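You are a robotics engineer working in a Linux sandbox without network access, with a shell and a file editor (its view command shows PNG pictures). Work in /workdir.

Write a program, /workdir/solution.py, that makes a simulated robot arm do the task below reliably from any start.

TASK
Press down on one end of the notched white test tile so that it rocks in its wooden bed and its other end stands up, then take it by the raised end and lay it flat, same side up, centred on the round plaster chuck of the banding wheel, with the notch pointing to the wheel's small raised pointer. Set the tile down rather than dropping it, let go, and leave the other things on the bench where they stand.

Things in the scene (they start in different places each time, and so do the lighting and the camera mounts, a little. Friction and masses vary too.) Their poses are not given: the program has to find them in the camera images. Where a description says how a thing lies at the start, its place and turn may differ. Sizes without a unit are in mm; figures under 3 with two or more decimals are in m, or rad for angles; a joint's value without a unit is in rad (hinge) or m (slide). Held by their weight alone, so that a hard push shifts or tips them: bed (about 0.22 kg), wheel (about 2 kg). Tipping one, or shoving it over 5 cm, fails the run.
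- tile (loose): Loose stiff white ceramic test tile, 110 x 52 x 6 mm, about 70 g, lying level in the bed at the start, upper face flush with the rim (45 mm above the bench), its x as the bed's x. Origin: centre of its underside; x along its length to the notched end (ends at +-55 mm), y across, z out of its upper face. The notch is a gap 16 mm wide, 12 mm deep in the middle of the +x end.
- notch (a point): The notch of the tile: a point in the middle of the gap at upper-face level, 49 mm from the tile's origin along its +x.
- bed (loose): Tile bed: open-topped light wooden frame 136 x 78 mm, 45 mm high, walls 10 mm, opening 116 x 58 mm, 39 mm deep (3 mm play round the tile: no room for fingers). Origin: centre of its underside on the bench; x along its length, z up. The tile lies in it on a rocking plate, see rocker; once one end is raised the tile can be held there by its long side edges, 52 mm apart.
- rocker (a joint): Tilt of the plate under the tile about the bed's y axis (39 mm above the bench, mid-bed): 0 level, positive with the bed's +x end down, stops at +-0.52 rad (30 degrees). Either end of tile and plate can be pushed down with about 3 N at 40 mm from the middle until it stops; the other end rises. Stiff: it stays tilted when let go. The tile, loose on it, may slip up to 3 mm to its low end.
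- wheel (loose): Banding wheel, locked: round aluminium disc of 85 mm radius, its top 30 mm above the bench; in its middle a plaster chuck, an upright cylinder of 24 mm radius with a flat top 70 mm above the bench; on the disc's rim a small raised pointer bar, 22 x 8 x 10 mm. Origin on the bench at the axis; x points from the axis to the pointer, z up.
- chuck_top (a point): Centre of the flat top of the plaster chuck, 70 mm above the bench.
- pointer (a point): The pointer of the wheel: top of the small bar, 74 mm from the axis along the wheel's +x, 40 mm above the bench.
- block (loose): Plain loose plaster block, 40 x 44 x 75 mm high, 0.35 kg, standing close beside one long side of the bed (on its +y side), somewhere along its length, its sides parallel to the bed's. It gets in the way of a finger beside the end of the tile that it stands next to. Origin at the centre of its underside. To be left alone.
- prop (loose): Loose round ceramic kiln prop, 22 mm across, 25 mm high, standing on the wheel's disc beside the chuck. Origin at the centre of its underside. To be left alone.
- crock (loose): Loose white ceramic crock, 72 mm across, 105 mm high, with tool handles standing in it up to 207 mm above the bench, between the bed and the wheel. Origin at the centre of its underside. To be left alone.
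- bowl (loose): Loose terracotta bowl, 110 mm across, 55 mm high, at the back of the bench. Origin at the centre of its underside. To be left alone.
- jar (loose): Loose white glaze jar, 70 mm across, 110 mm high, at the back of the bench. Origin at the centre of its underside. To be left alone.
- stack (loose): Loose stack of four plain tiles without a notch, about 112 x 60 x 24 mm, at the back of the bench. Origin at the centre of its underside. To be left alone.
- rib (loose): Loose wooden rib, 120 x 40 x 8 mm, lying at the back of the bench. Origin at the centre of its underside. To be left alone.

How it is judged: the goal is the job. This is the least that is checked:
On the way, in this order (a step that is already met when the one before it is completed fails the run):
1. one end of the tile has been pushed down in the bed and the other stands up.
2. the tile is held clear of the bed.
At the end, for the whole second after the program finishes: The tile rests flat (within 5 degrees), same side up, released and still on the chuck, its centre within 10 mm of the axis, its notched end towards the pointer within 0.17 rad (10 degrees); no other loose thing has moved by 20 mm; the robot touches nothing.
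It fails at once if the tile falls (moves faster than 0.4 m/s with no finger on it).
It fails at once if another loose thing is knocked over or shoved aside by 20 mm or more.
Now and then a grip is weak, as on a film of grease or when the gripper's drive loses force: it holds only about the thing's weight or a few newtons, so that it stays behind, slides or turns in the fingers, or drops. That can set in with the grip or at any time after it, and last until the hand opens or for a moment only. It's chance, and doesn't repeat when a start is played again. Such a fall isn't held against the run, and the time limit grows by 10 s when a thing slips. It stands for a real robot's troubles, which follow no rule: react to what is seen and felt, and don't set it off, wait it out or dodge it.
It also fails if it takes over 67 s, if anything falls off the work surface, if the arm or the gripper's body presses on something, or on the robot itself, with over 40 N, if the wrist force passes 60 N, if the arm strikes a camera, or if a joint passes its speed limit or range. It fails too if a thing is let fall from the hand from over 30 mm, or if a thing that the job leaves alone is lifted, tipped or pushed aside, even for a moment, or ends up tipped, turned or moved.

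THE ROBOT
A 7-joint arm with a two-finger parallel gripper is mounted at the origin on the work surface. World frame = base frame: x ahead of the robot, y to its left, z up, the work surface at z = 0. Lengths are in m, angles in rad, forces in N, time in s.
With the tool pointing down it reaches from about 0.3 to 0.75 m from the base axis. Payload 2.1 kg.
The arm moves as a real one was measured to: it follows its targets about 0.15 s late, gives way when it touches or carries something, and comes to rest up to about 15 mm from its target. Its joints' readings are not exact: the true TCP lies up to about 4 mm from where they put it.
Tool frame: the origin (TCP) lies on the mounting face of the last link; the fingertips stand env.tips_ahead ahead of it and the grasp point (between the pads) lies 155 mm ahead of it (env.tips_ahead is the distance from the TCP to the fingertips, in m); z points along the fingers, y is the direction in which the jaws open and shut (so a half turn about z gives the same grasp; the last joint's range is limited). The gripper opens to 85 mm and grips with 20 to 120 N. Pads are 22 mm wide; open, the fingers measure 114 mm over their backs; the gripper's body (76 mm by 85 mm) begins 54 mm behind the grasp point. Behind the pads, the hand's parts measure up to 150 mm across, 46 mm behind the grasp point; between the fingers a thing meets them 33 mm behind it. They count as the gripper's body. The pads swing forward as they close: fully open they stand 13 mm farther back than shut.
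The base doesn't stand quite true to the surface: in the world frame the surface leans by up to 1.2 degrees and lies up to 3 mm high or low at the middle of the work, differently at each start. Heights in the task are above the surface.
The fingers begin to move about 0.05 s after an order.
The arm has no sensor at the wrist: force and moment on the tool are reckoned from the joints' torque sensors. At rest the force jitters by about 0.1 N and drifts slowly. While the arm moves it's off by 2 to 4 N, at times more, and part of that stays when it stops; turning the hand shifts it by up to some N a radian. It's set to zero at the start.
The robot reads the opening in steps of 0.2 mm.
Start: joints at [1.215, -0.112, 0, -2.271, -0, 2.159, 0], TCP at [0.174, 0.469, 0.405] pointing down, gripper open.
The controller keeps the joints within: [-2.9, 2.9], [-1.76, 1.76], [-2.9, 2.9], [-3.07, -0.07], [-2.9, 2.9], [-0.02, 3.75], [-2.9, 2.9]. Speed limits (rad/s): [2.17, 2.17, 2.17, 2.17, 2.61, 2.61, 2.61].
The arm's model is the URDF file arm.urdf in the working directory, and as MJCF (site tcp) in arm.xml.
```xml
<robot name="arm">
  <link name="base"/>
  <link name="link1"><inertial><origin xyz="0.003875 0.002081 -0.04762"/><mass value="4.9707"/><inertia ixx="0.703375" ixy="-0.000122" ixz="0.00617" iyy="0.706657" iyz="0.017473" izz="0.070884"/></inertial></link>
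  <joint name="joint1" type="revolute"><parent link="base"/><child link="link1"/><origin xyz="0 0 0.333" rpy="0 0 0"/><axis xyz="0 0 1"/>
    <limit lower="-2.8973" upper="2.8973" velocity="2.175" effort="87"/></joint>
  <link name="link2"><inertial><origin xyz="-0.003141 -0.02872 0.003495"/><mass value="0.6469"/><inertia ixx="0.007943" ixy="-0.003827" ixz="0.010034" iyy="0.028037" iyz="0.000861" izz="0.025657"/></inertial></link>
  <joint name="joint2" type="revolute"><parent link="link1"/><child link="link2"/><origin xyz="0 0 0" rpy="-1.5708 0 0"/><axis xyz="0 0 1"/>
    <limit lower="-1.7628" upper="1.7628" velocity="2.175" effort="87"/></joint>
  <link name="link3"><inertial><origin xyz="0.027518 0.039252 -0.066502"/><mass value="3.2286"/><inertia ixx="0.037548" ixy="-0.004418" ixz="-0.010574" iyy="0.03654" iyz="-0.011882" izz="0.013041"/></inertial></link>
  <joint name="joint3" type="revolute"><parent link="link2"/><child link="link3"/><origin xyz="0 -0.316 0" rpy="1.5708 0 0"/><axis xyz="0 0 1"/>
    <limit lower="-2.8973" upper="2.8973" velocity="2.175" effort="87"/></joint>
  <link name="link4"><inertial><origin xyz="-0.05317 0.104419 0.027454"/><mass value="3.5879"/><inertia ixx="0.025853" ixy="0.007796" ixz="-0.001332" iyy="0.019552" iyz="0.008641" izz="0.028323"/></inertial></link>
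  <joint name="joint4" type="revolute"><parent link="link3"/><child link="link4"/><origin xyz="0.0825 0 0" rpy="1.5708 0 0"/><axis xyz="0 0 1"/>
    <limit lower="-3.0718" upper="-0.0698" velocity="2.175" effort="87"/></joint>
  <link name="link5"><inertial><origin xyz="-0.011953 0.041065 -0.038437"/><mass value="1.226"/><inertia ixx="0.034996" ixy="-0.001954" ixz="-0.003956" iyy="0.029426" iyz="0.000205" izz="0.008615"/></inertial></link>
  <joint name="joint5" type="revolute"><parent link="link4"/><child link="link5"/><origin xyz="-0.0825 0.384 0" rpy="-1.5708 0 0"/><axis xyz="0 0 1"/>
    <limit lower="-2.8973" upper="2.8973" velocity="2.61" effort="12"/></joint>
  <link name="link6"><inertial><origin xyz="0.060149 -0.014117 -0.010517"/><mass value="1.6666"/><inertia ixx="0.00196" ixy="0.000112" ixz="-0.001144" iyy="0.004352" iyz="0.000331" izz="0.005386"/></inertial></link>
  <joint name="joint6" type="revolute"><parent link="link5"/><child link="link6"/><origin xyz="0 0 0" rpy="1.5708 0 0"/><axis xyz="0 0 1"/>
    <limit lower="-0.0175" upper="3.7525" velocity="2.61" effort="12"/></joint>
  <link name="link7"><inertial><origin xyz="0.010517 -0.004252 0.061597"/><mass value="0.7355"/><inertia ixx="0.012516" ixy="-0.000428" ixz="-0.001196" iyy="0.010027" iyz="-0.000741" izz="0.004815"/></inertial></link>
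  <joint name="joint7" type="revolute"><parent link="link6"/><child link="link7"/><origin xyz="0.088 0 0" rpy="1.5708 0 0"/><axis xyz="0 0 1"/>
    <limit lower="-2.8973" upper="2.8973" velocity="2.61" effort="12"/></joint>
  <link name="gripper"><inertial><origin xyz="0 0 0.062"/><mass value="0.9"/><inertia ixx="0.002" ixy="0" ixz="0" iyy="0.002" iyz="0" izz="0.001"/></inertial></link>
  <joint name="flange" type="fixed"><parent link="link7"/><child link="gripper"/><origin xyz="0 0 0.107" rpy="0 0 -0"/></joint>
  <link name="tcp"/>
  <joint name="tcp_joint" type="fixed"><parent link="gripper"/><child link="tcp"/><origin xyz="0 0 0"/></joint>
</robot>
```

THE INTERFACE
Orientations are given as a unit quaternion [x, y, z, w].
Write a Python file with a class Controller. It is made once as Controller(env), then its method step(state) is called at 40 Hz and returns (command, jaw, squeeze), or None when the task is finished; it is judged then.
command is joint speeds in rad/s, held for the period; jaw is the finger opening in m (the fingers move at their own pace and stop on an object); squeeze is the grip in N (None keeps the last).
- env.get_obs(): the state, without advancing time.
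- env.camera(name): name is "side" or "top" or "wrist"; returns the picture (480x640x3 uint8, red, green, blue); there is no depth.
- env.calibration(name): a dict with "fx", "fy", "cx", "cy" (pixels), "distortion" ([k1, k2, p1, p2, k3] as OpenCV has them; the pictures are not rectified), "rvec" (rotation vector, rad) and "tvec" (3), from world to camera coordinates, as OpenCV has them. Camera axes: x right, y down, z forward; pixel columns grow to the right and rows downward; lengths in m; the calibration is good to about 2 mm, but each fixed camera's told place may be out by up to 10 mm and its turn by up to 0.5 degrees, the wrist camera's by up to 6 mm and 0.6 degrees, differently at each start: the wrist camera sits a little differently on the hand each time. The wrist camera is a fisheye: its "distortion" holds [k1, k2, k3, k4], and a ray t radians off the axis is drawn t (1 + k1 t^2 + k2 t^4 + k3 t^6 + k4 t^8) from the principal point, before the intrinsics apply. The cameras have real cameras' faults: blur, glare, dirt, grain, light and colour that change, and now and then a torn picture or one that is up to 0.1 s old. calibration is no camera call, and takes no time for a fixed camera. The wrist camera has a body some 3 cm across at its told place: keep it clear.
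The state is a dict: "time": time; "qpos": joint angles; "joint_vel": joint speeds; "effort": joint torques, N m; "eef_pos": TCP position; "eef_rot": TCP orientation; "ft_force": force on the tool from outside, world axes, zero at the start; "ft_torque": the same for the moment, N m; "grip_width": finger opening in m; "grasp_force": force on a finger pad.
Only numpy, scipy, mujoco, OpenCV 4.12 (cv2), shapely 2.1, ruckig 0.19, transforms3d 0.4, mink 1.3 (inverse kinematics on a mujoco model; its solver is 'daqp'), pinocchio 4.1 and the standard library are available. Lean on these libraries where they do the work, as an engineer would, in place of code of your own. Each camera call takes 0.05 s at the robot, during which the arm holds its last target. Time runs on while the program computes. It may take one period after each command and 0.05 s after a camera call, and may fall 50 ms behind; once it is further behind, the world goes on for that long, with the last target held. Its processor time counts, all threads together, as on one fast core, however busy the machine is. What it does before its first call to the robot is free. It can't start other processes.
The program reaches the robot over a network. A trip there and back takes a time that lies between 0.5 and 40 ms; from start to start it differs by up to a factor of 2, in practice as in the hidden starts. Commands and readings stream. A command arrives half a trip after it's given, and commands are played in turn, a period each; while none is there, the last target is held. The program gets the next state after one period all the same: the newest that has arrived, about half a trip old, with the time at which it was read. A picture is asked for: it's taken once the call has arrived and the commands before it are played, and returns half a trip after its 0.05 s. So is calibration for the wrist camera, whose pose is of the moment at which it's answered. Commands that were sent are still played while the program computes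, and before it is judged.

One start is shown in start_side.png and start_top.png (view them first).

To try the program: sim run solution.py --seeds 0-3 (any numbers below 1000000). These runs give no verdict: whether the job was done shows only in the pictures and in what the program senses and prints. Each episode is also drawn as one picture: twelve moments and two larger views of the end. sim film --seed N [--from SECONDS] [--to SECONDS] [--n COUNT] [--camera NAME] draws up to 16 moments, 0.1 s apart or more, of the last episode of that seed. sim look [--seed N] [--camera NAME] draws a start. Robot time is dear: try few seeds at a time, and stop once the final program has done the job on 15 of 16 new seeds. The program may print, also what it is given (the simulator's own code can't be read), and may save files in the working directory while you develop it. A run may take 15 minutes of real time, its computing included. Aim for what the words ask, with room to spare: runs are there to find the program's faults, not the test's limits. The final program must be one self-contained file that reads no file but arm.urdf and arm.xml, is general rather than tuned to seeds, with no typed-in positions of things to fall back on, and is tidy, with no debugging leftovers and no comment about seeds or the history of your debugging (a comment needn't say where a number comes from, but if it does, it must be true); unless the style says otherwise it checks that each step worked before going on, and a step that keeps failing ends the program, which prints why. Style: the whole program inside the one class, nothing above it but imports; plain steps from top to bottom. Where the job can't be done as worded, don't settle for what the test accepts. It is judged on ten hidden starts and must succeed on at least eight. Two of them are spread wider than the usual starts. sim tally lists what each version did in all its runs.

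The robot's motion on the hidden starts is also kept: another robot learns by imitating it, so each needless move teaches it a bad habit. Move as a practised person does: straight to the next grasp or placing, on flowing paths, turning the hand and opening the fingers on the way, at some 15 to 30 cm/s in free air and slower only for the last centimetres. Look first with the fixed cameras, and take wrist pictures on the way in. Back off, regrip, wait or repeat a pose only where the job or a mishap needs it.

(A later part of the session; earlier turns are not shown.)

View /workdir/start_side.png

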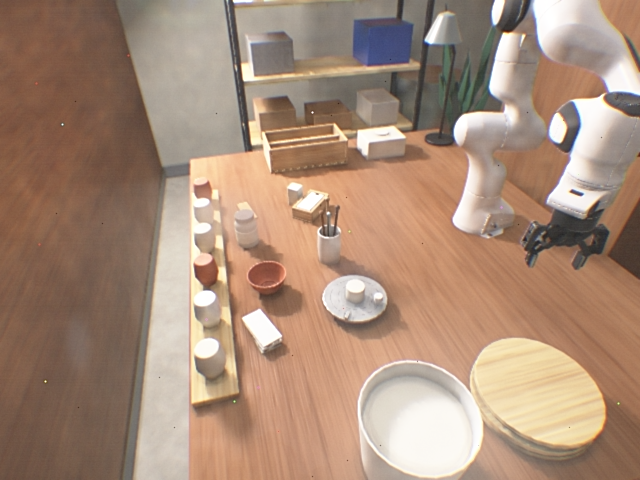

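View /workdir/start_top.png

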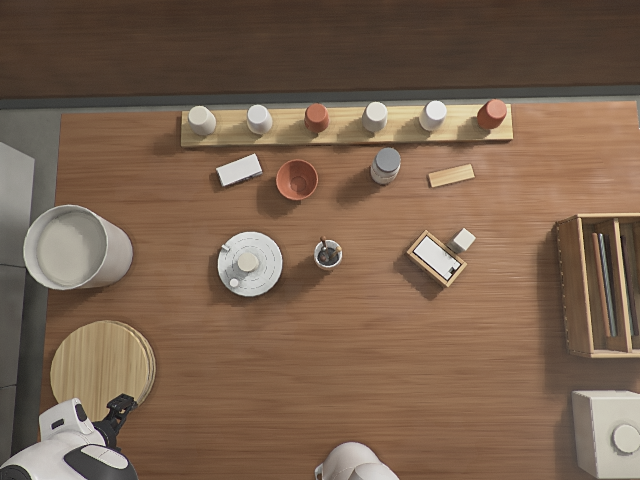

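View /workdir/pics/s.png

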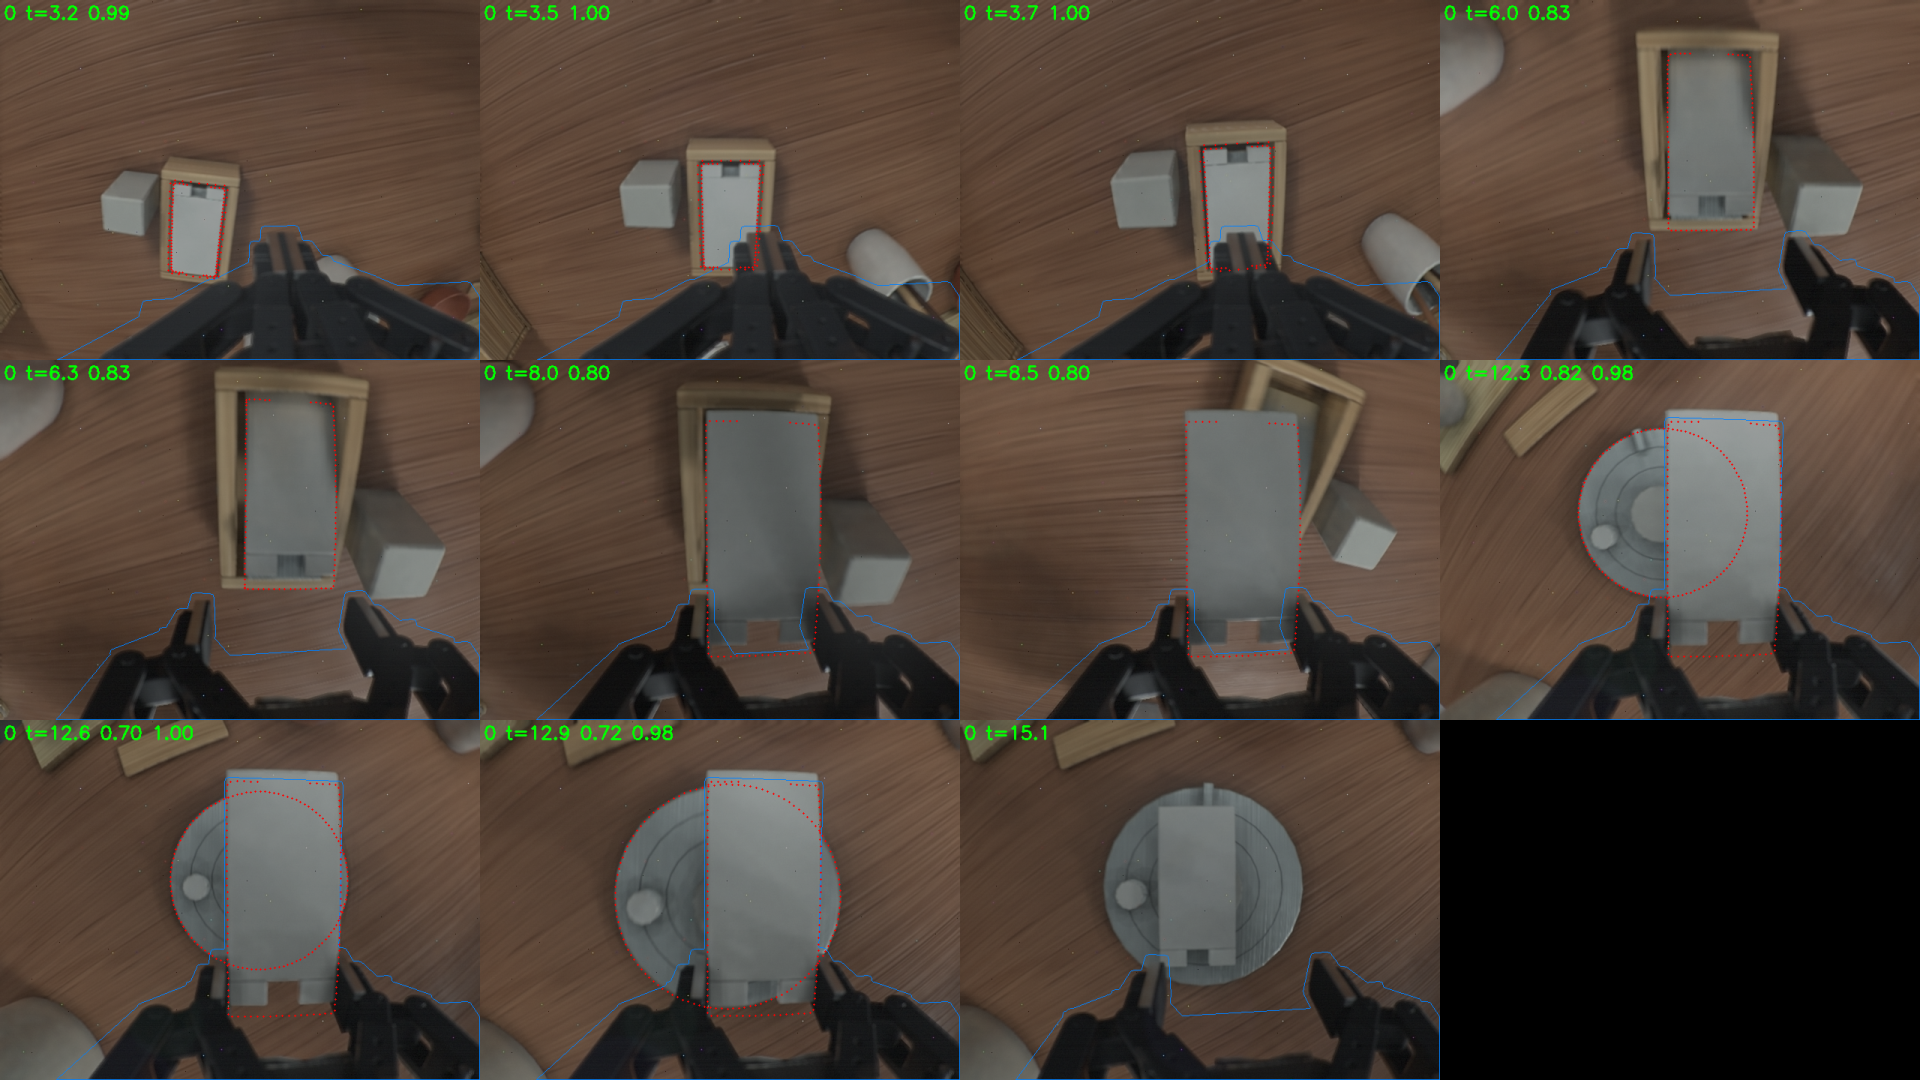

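```bash
cd /workdir; cat > dev/ident.py <<'E'
import pickle,numpy as np,mujoco
from scipy.optimize import nnls,lsq_linear
from scipy.ndimage import gaussian_filter1d as gf
np.set_printoptions(precision=3,suppress=True,linewidth=200)
m=mujoco.MjModel.from_xml_path('arm.xml');dd=mujoco.MjData(m)
def load():
    for k in range(2):
        L=pickle.load(open(f'data/e{k}.pkl','rb'))['log'];yield L,np.array([l['ref'] for l in L])
    L=pickle.load(open('runs/r0.pkl','rb'))['L'][:-1];yield L,L[0]['qpos']+np.cumsum([l['cmd'] for l in L],0)*.025
for delay in (1,1.5,2,2.5,3):
  A=[];B=[];Ef=[]
  for L,r in load():
    t=np.array([l['time'] for l in L]);q=np.array([l['qpos'] for l in L]);v=np.array([l['joint_vel'] for l in L]);ef=np.array([l['effort'] for l in L])
    ok=np.ones(len(t),bool);ok[:5]=False
    for i in np.where(abs(np.diff(t)-.025)>.005)[0]: ok[max(i-3,0):i+7]=False
    ok&=np.array([abs(l['ft_force'][2])<5 for l in L])
    rr=np.array([np.interp(np.arange(len(t))-delay,np.arange(len(t)),c) for c in r.T]).T
    a=np.gradient(v,.025,axis=0)
    for i in np.where(ok)[0]:
        dd.qpos[:]=q[i];dd.qvel[:]=v[i];mujoco.mj_forward(m,dd);Ma=np.zeros(7);mujoco.mj_mulM(m,dd,Ma,a[i]);b=dd.qfrc_bias.copy()
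        J=np.zeros((6,7));mujoco.mj_jacSite(m,dd,J[:3],J[3:],0);dd.qvel[:]=0;mujoco.mj_forward(m,dd);tau=Ma+b-dd.qfrc_bias
        e=rr[i]-q[i];P,R=J[:3].T@J[:3],J[3:].T@J[3:]
        X=np.c_[np.diag(e),P@e,R@e,-np.diag(v[i]),-P@v[i],-R@v[i],-np.diag(np.sign(v[i]))]
        s=abs(v[i])>.03;A.append(X[s]);B.append(tau[s])
  A=np.vstack(A);B=np.concatenate(B);c,res=nnls(A,B);print(delay,res/np.sqrt(len(B)),B.std(),'\nK',c[:9],'\nD',c[9:18],'\nF',c[18:])
E
python dev/ident.py
```

```text
1 0.7828565245653386 1.2993499571965295 
K [ 14.783  19.064   7.591   0.239   5.049   8.104   3.039 221.702   0.   ] 
D [ 3.812  4.082  0.947  1.715  0.292  1.086  0.364 23.223  0.253] 
F [0.242 0.661 0.    0.059 0.132 0.184 0.083]
1.5 0.7403663223837562 1.2993499571965295 
K [ 16.754  20.625   8.794   0.297   5.786   9.342   3.173 252.862   0.397] 
D [ 3.985  4.325  1.143  1.72   0.408  1.22   0.368 25.159  0.323] 
F [0.261 0.693 0.    0.109 0.148 0.224 0.091]
2 0.6904365078948994 1.2993499571965295 
K [ 19.053  22.287  10.382   0.695   6.718  10.592   3.237 289.581   1.261] 
D [ 4.156  4.608  1.401  1.773  0.553  1.334  0.355 27.091  0.473] 
F [0.286 0.726 0.    0.171 0.172 0.271 0.107]
2.5 0.640550730156331 1.2993499571965295 
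K [ 21.839  24.092  12.74    1.362   7.956  11.701   3.398 331.833   2.528] 
D [ 4.339  4.929  1.719  1.862  0.732  1.392  0.357 28.645  0.675] 
F [0.324 0.761 0.043 0.244 0.205 0.321 0.132]
3 0.5847559086513242 1.2993499571965295 
K [ 24.932  26.196  16.269   2.657   9.714  12.78    3.688 381.761   4.254] 
D [ 4.496  5.343  2.133  2.034  0.971  1.415  0.379 29.963  0.921] 
F [0.372 0.799 0.142 0.34  0.25  0.378 0.168]
```

```bash
cd /workdir; sed -i 's/for delay in (1,1.5,2,2.5,3)/for delay in (3.5,4,4.5,5,5.5,6)/; s/max(i-3,0):i+7/max(i-3,0):i+10/; s/ok\[:5\]/ok[:8]/' dev/ident.py; python dev/ident.py; python - <<'E'
import pickle,numpy as np
np.set_printoptions(precision=3,suppress=True,linewidth=200)
L=pickle.load(open('/workdir/runs/r0.pkl','rb'))['L']
for l in L[:16]+L[100:125]: print('%.3f'%l['time'],l['cmd'][[0,1,6]],l['joint_vel'][[0,1,6]],l['effort'][[0,1,6]])
E
```

```text
3.5 0.5139616906149949 1.2568994388107964 
K [ 29.422  30.145  22.54    3.564  13.973  13.584   4.437 424.193   6.413] 
D [ 4.783  6.029  2.807  2.038  1.536  1.364  0.459 29.28   1.194] 
F [0.41  0.824 0.284 0.449 0.338 0.442 0.219]
4 0.47294954941419437 1.2568994388107964 
K [ 33.156  32.766  29.789   6.778  19.456  14.368   5.169 486.789   9.36 ] 
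D [ 4.837  6.535  3.522  2.458  2.154  1.279  0.523 28.982  1.525] 
F [0.489 0.878 0.421 0.58  0.455 0.517 0.281]
4.5 0.45721120783309604 1.2568994388107964 
K [ 37.119  36.155  39.57   10.606  27.321  15.045   5.96  550.683  12.456] 
D [ 4.818  7.117  4.36   2.946  2.902  1.147  0.577 27.059  1.799] 
F [0.587 0.937 0.57  0.705 0.613 0.592 0.345]
5 0.4919132972650211 1.2568994388107964 
K [ 39.045  42.322  51.746  14.805  32.409  15.878   5.848 605.152  14.27 ] 
D [ 4.505  7.987  5.214  3.453  3.152  0.987  0.515 23.35   1.833] 
F [0.673 0.995 0.731 0.828 0.708 0.651 0.369]
5.5 0.5678404481207089 1.2568994388107964 
K [ 39.118  51.373  63.291  17.616  28.874  17.157   4.745 636.642  13.812] 
D [ 3.982  8.92   5.692  3.745  2.499  0.83   0.363 17.596  1.57 ] 
F [0.736 1.049 0.851 0.907 0.621 0.679 0.335]
6 0.6919917664300071 1.2568994388107964 
K [ 30.844  63.573  65.198  16.537  12.246  18.331   2.561 628.73    9.804] 
D [ 2.816  9.779  5.031  3.574  0.906  0.654  0.143 11.176  0.984] 
F [0.689 1.058 0.859 0.89  0.279 0.638 0.221]
0.300 [-0.029 -0.07   0.044] [-0.002 -0.     0.003] [ -0.42  -26.3    -0.093]
0.542 [-0.048 -0.103  0.06 ] [ 0.003 -0.002 -0.   ] [ -0.438 -26.257  -0.087]
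0.567 [-0.732 -1.769  0.916] [-0.001 -0.    -0.002] [ -0.472 -26.258  -0.051]
0.592 [0.005 0.4   0.036] [-0.001 -0.002 -0.   ] [ -0.469 -26.237  -0.021]
0.617 [-0.125 -0.16   0.107] [ 0.001  0.002 -0.001] [ -0.392 -26.292  -0.042]
0.642 [-0.128 -0.175  0.099] [ 0.    -0.    -0.001] [ -0.684 -26.297  -0.022]
0.667 [-0.234 -0.534  0.185] [-0.003 -0.     0.002] [ -1.115 -26.365   0.089]
0.692 [-0.288 -0.669  0.217] [-0.039 -0.034  0.062] [ -6.37  -30.197   0.601]
0.717 [-0.356 -0.828  0.235] [-0.087 -0.066  0.072] [ -5.565 -28.933   0.498]
0.742 [-0.299 -0.545  0.208] [-0.126 -0.084  0.034] [ -4.883 -28.743   0.509]
0.767 [-0.345 -0.661  0.269] [-0.156 -0.103  0.006] [ -3.747 -28.934   0.516]
0.792 [-0.323 -0.517  0.261] [-0.185 -0.129  0.006] [ -3.722 -29.504   0.562]
0.817 [-0.401 -0.73   0.311] [-0.212 -0.173  0.028] [ -3.796 -30.429   0.676]
0.842 [-0.39  -0.595  0.277] [-0.242 -0.232  0.057] [ -3.39  -30.497   0.542]
0.867 [-0.451 -0.713  0.299] [-0.278 -0.295  0.061] [ -3.106 -30.379   0.543]
0.892 [-0.415 -0.5    0.254] [-0.307 -0.358  0.073] [ -2.536 -30.025   0.593]
3.017 [-0.456  0.634  0.147] [-0.579  0.477  0.   ] [ -0.879 -16.951   0.231]
3.042 [-0.443  0.618  0.163] [-0.574  0.482 -0.001] [ -1.113 -17.37    0.357]
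3.067 [-0.427  0.663  0.178] [-0.564  0.495 -0.006] [ -0.932 -17.426   0.375]
3.092 [-0.416  0.646  0.194] [-0.553  0.51   0.002] [ -0.432 -18.313   0.415]
3.117 [-1.085  1.471  0.341] [-0.534  0.521  0.02 ] [ -0.412 -18.475   0.467]
3.217 [ 0.042  1.608 -1.539] [-0.461  0.602  0.127] [  0.205 -19.758   0.408]
3.242 [-1.844  0.603 -0.615] [-0.486  0.646  0.21 ] [ -2.403 -19.443   0.475]
3.267 [ 0.248  1.002 -0.882] [-0.482  0.676  0.183] [  0.053 -21.237   0.272]
3.292 [-0.285  0.21  -0.11 ] [-0.437  0.668  0.119] [  1.816 -23.34    0.237]
3.317 [-0.225  0.135 -0.114] [-0.369  0.638  0.072] [  2.79  -25.124   0.25 ]
3.342 [-0.269  0.328 -0.025] [-0.306  0.634 -0.003] [ -2.431 -24.969  -0.227]
3.367 [-0.683  0.885 -0.095] [-0.4    0.64   0.001] [ -3.914 -24.461  -0.37 ]
3.467 [-0.057  0.249  2.218] [-0.323  0.615 -0.168] [  2.088 -26.681  -0.592]
3.492 [0.066 0.136 2.218] [-0.326  0.597 -0.124] [  0.963 -25.811  -0.513]
3.517 [0.053 0.176 2.218] [-0.311  0.573 -0.091] [  1.194 -27.925  -0.448]
3.542 [0.058 0.216 2.218] [-0.263  0.533 -0.062] [  1.764 -30.677  -0.474]
3.567 [0.062 0.229 2.218] [-0.203  0.476 -0.029] [  1.983 -32.091  -0.48 ]
3.592 [0.064 0.239 2.218] [-0.156  0.416  0.051] [  1.089 -33.149   0.724]
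3.617 [0.071 0.27  2.218] [-0.103  0.358  0.389] [  1.244 -34.133   0.967]
3.717 [0.126 0.317 2.218] [0.001 0.165 1.592] [  0.405 -33.442   0.567]
3.742 [0.611 0.301 2.218] [0.001 0.136 1.749] [  0.101 -32.717   0.498]
3.767 [0.836 0.436 2.218] [-0.001  0.111  1.563] [ -0.408 -32.975  -0.091]
3.792 [1.033 0.494 2.218] [-0.001  0.086  1.266] [ -0.504 -32.313  -0.161]
3.817 [1.085 0.551 2.218] [-0.     0.063  1.   ] [ -1.105 -32.352  -0.048]
3.842 [1.153 0.585 2.218] [0.002 0.053 1.077] [ -0.954 -31.275   0.462]
```

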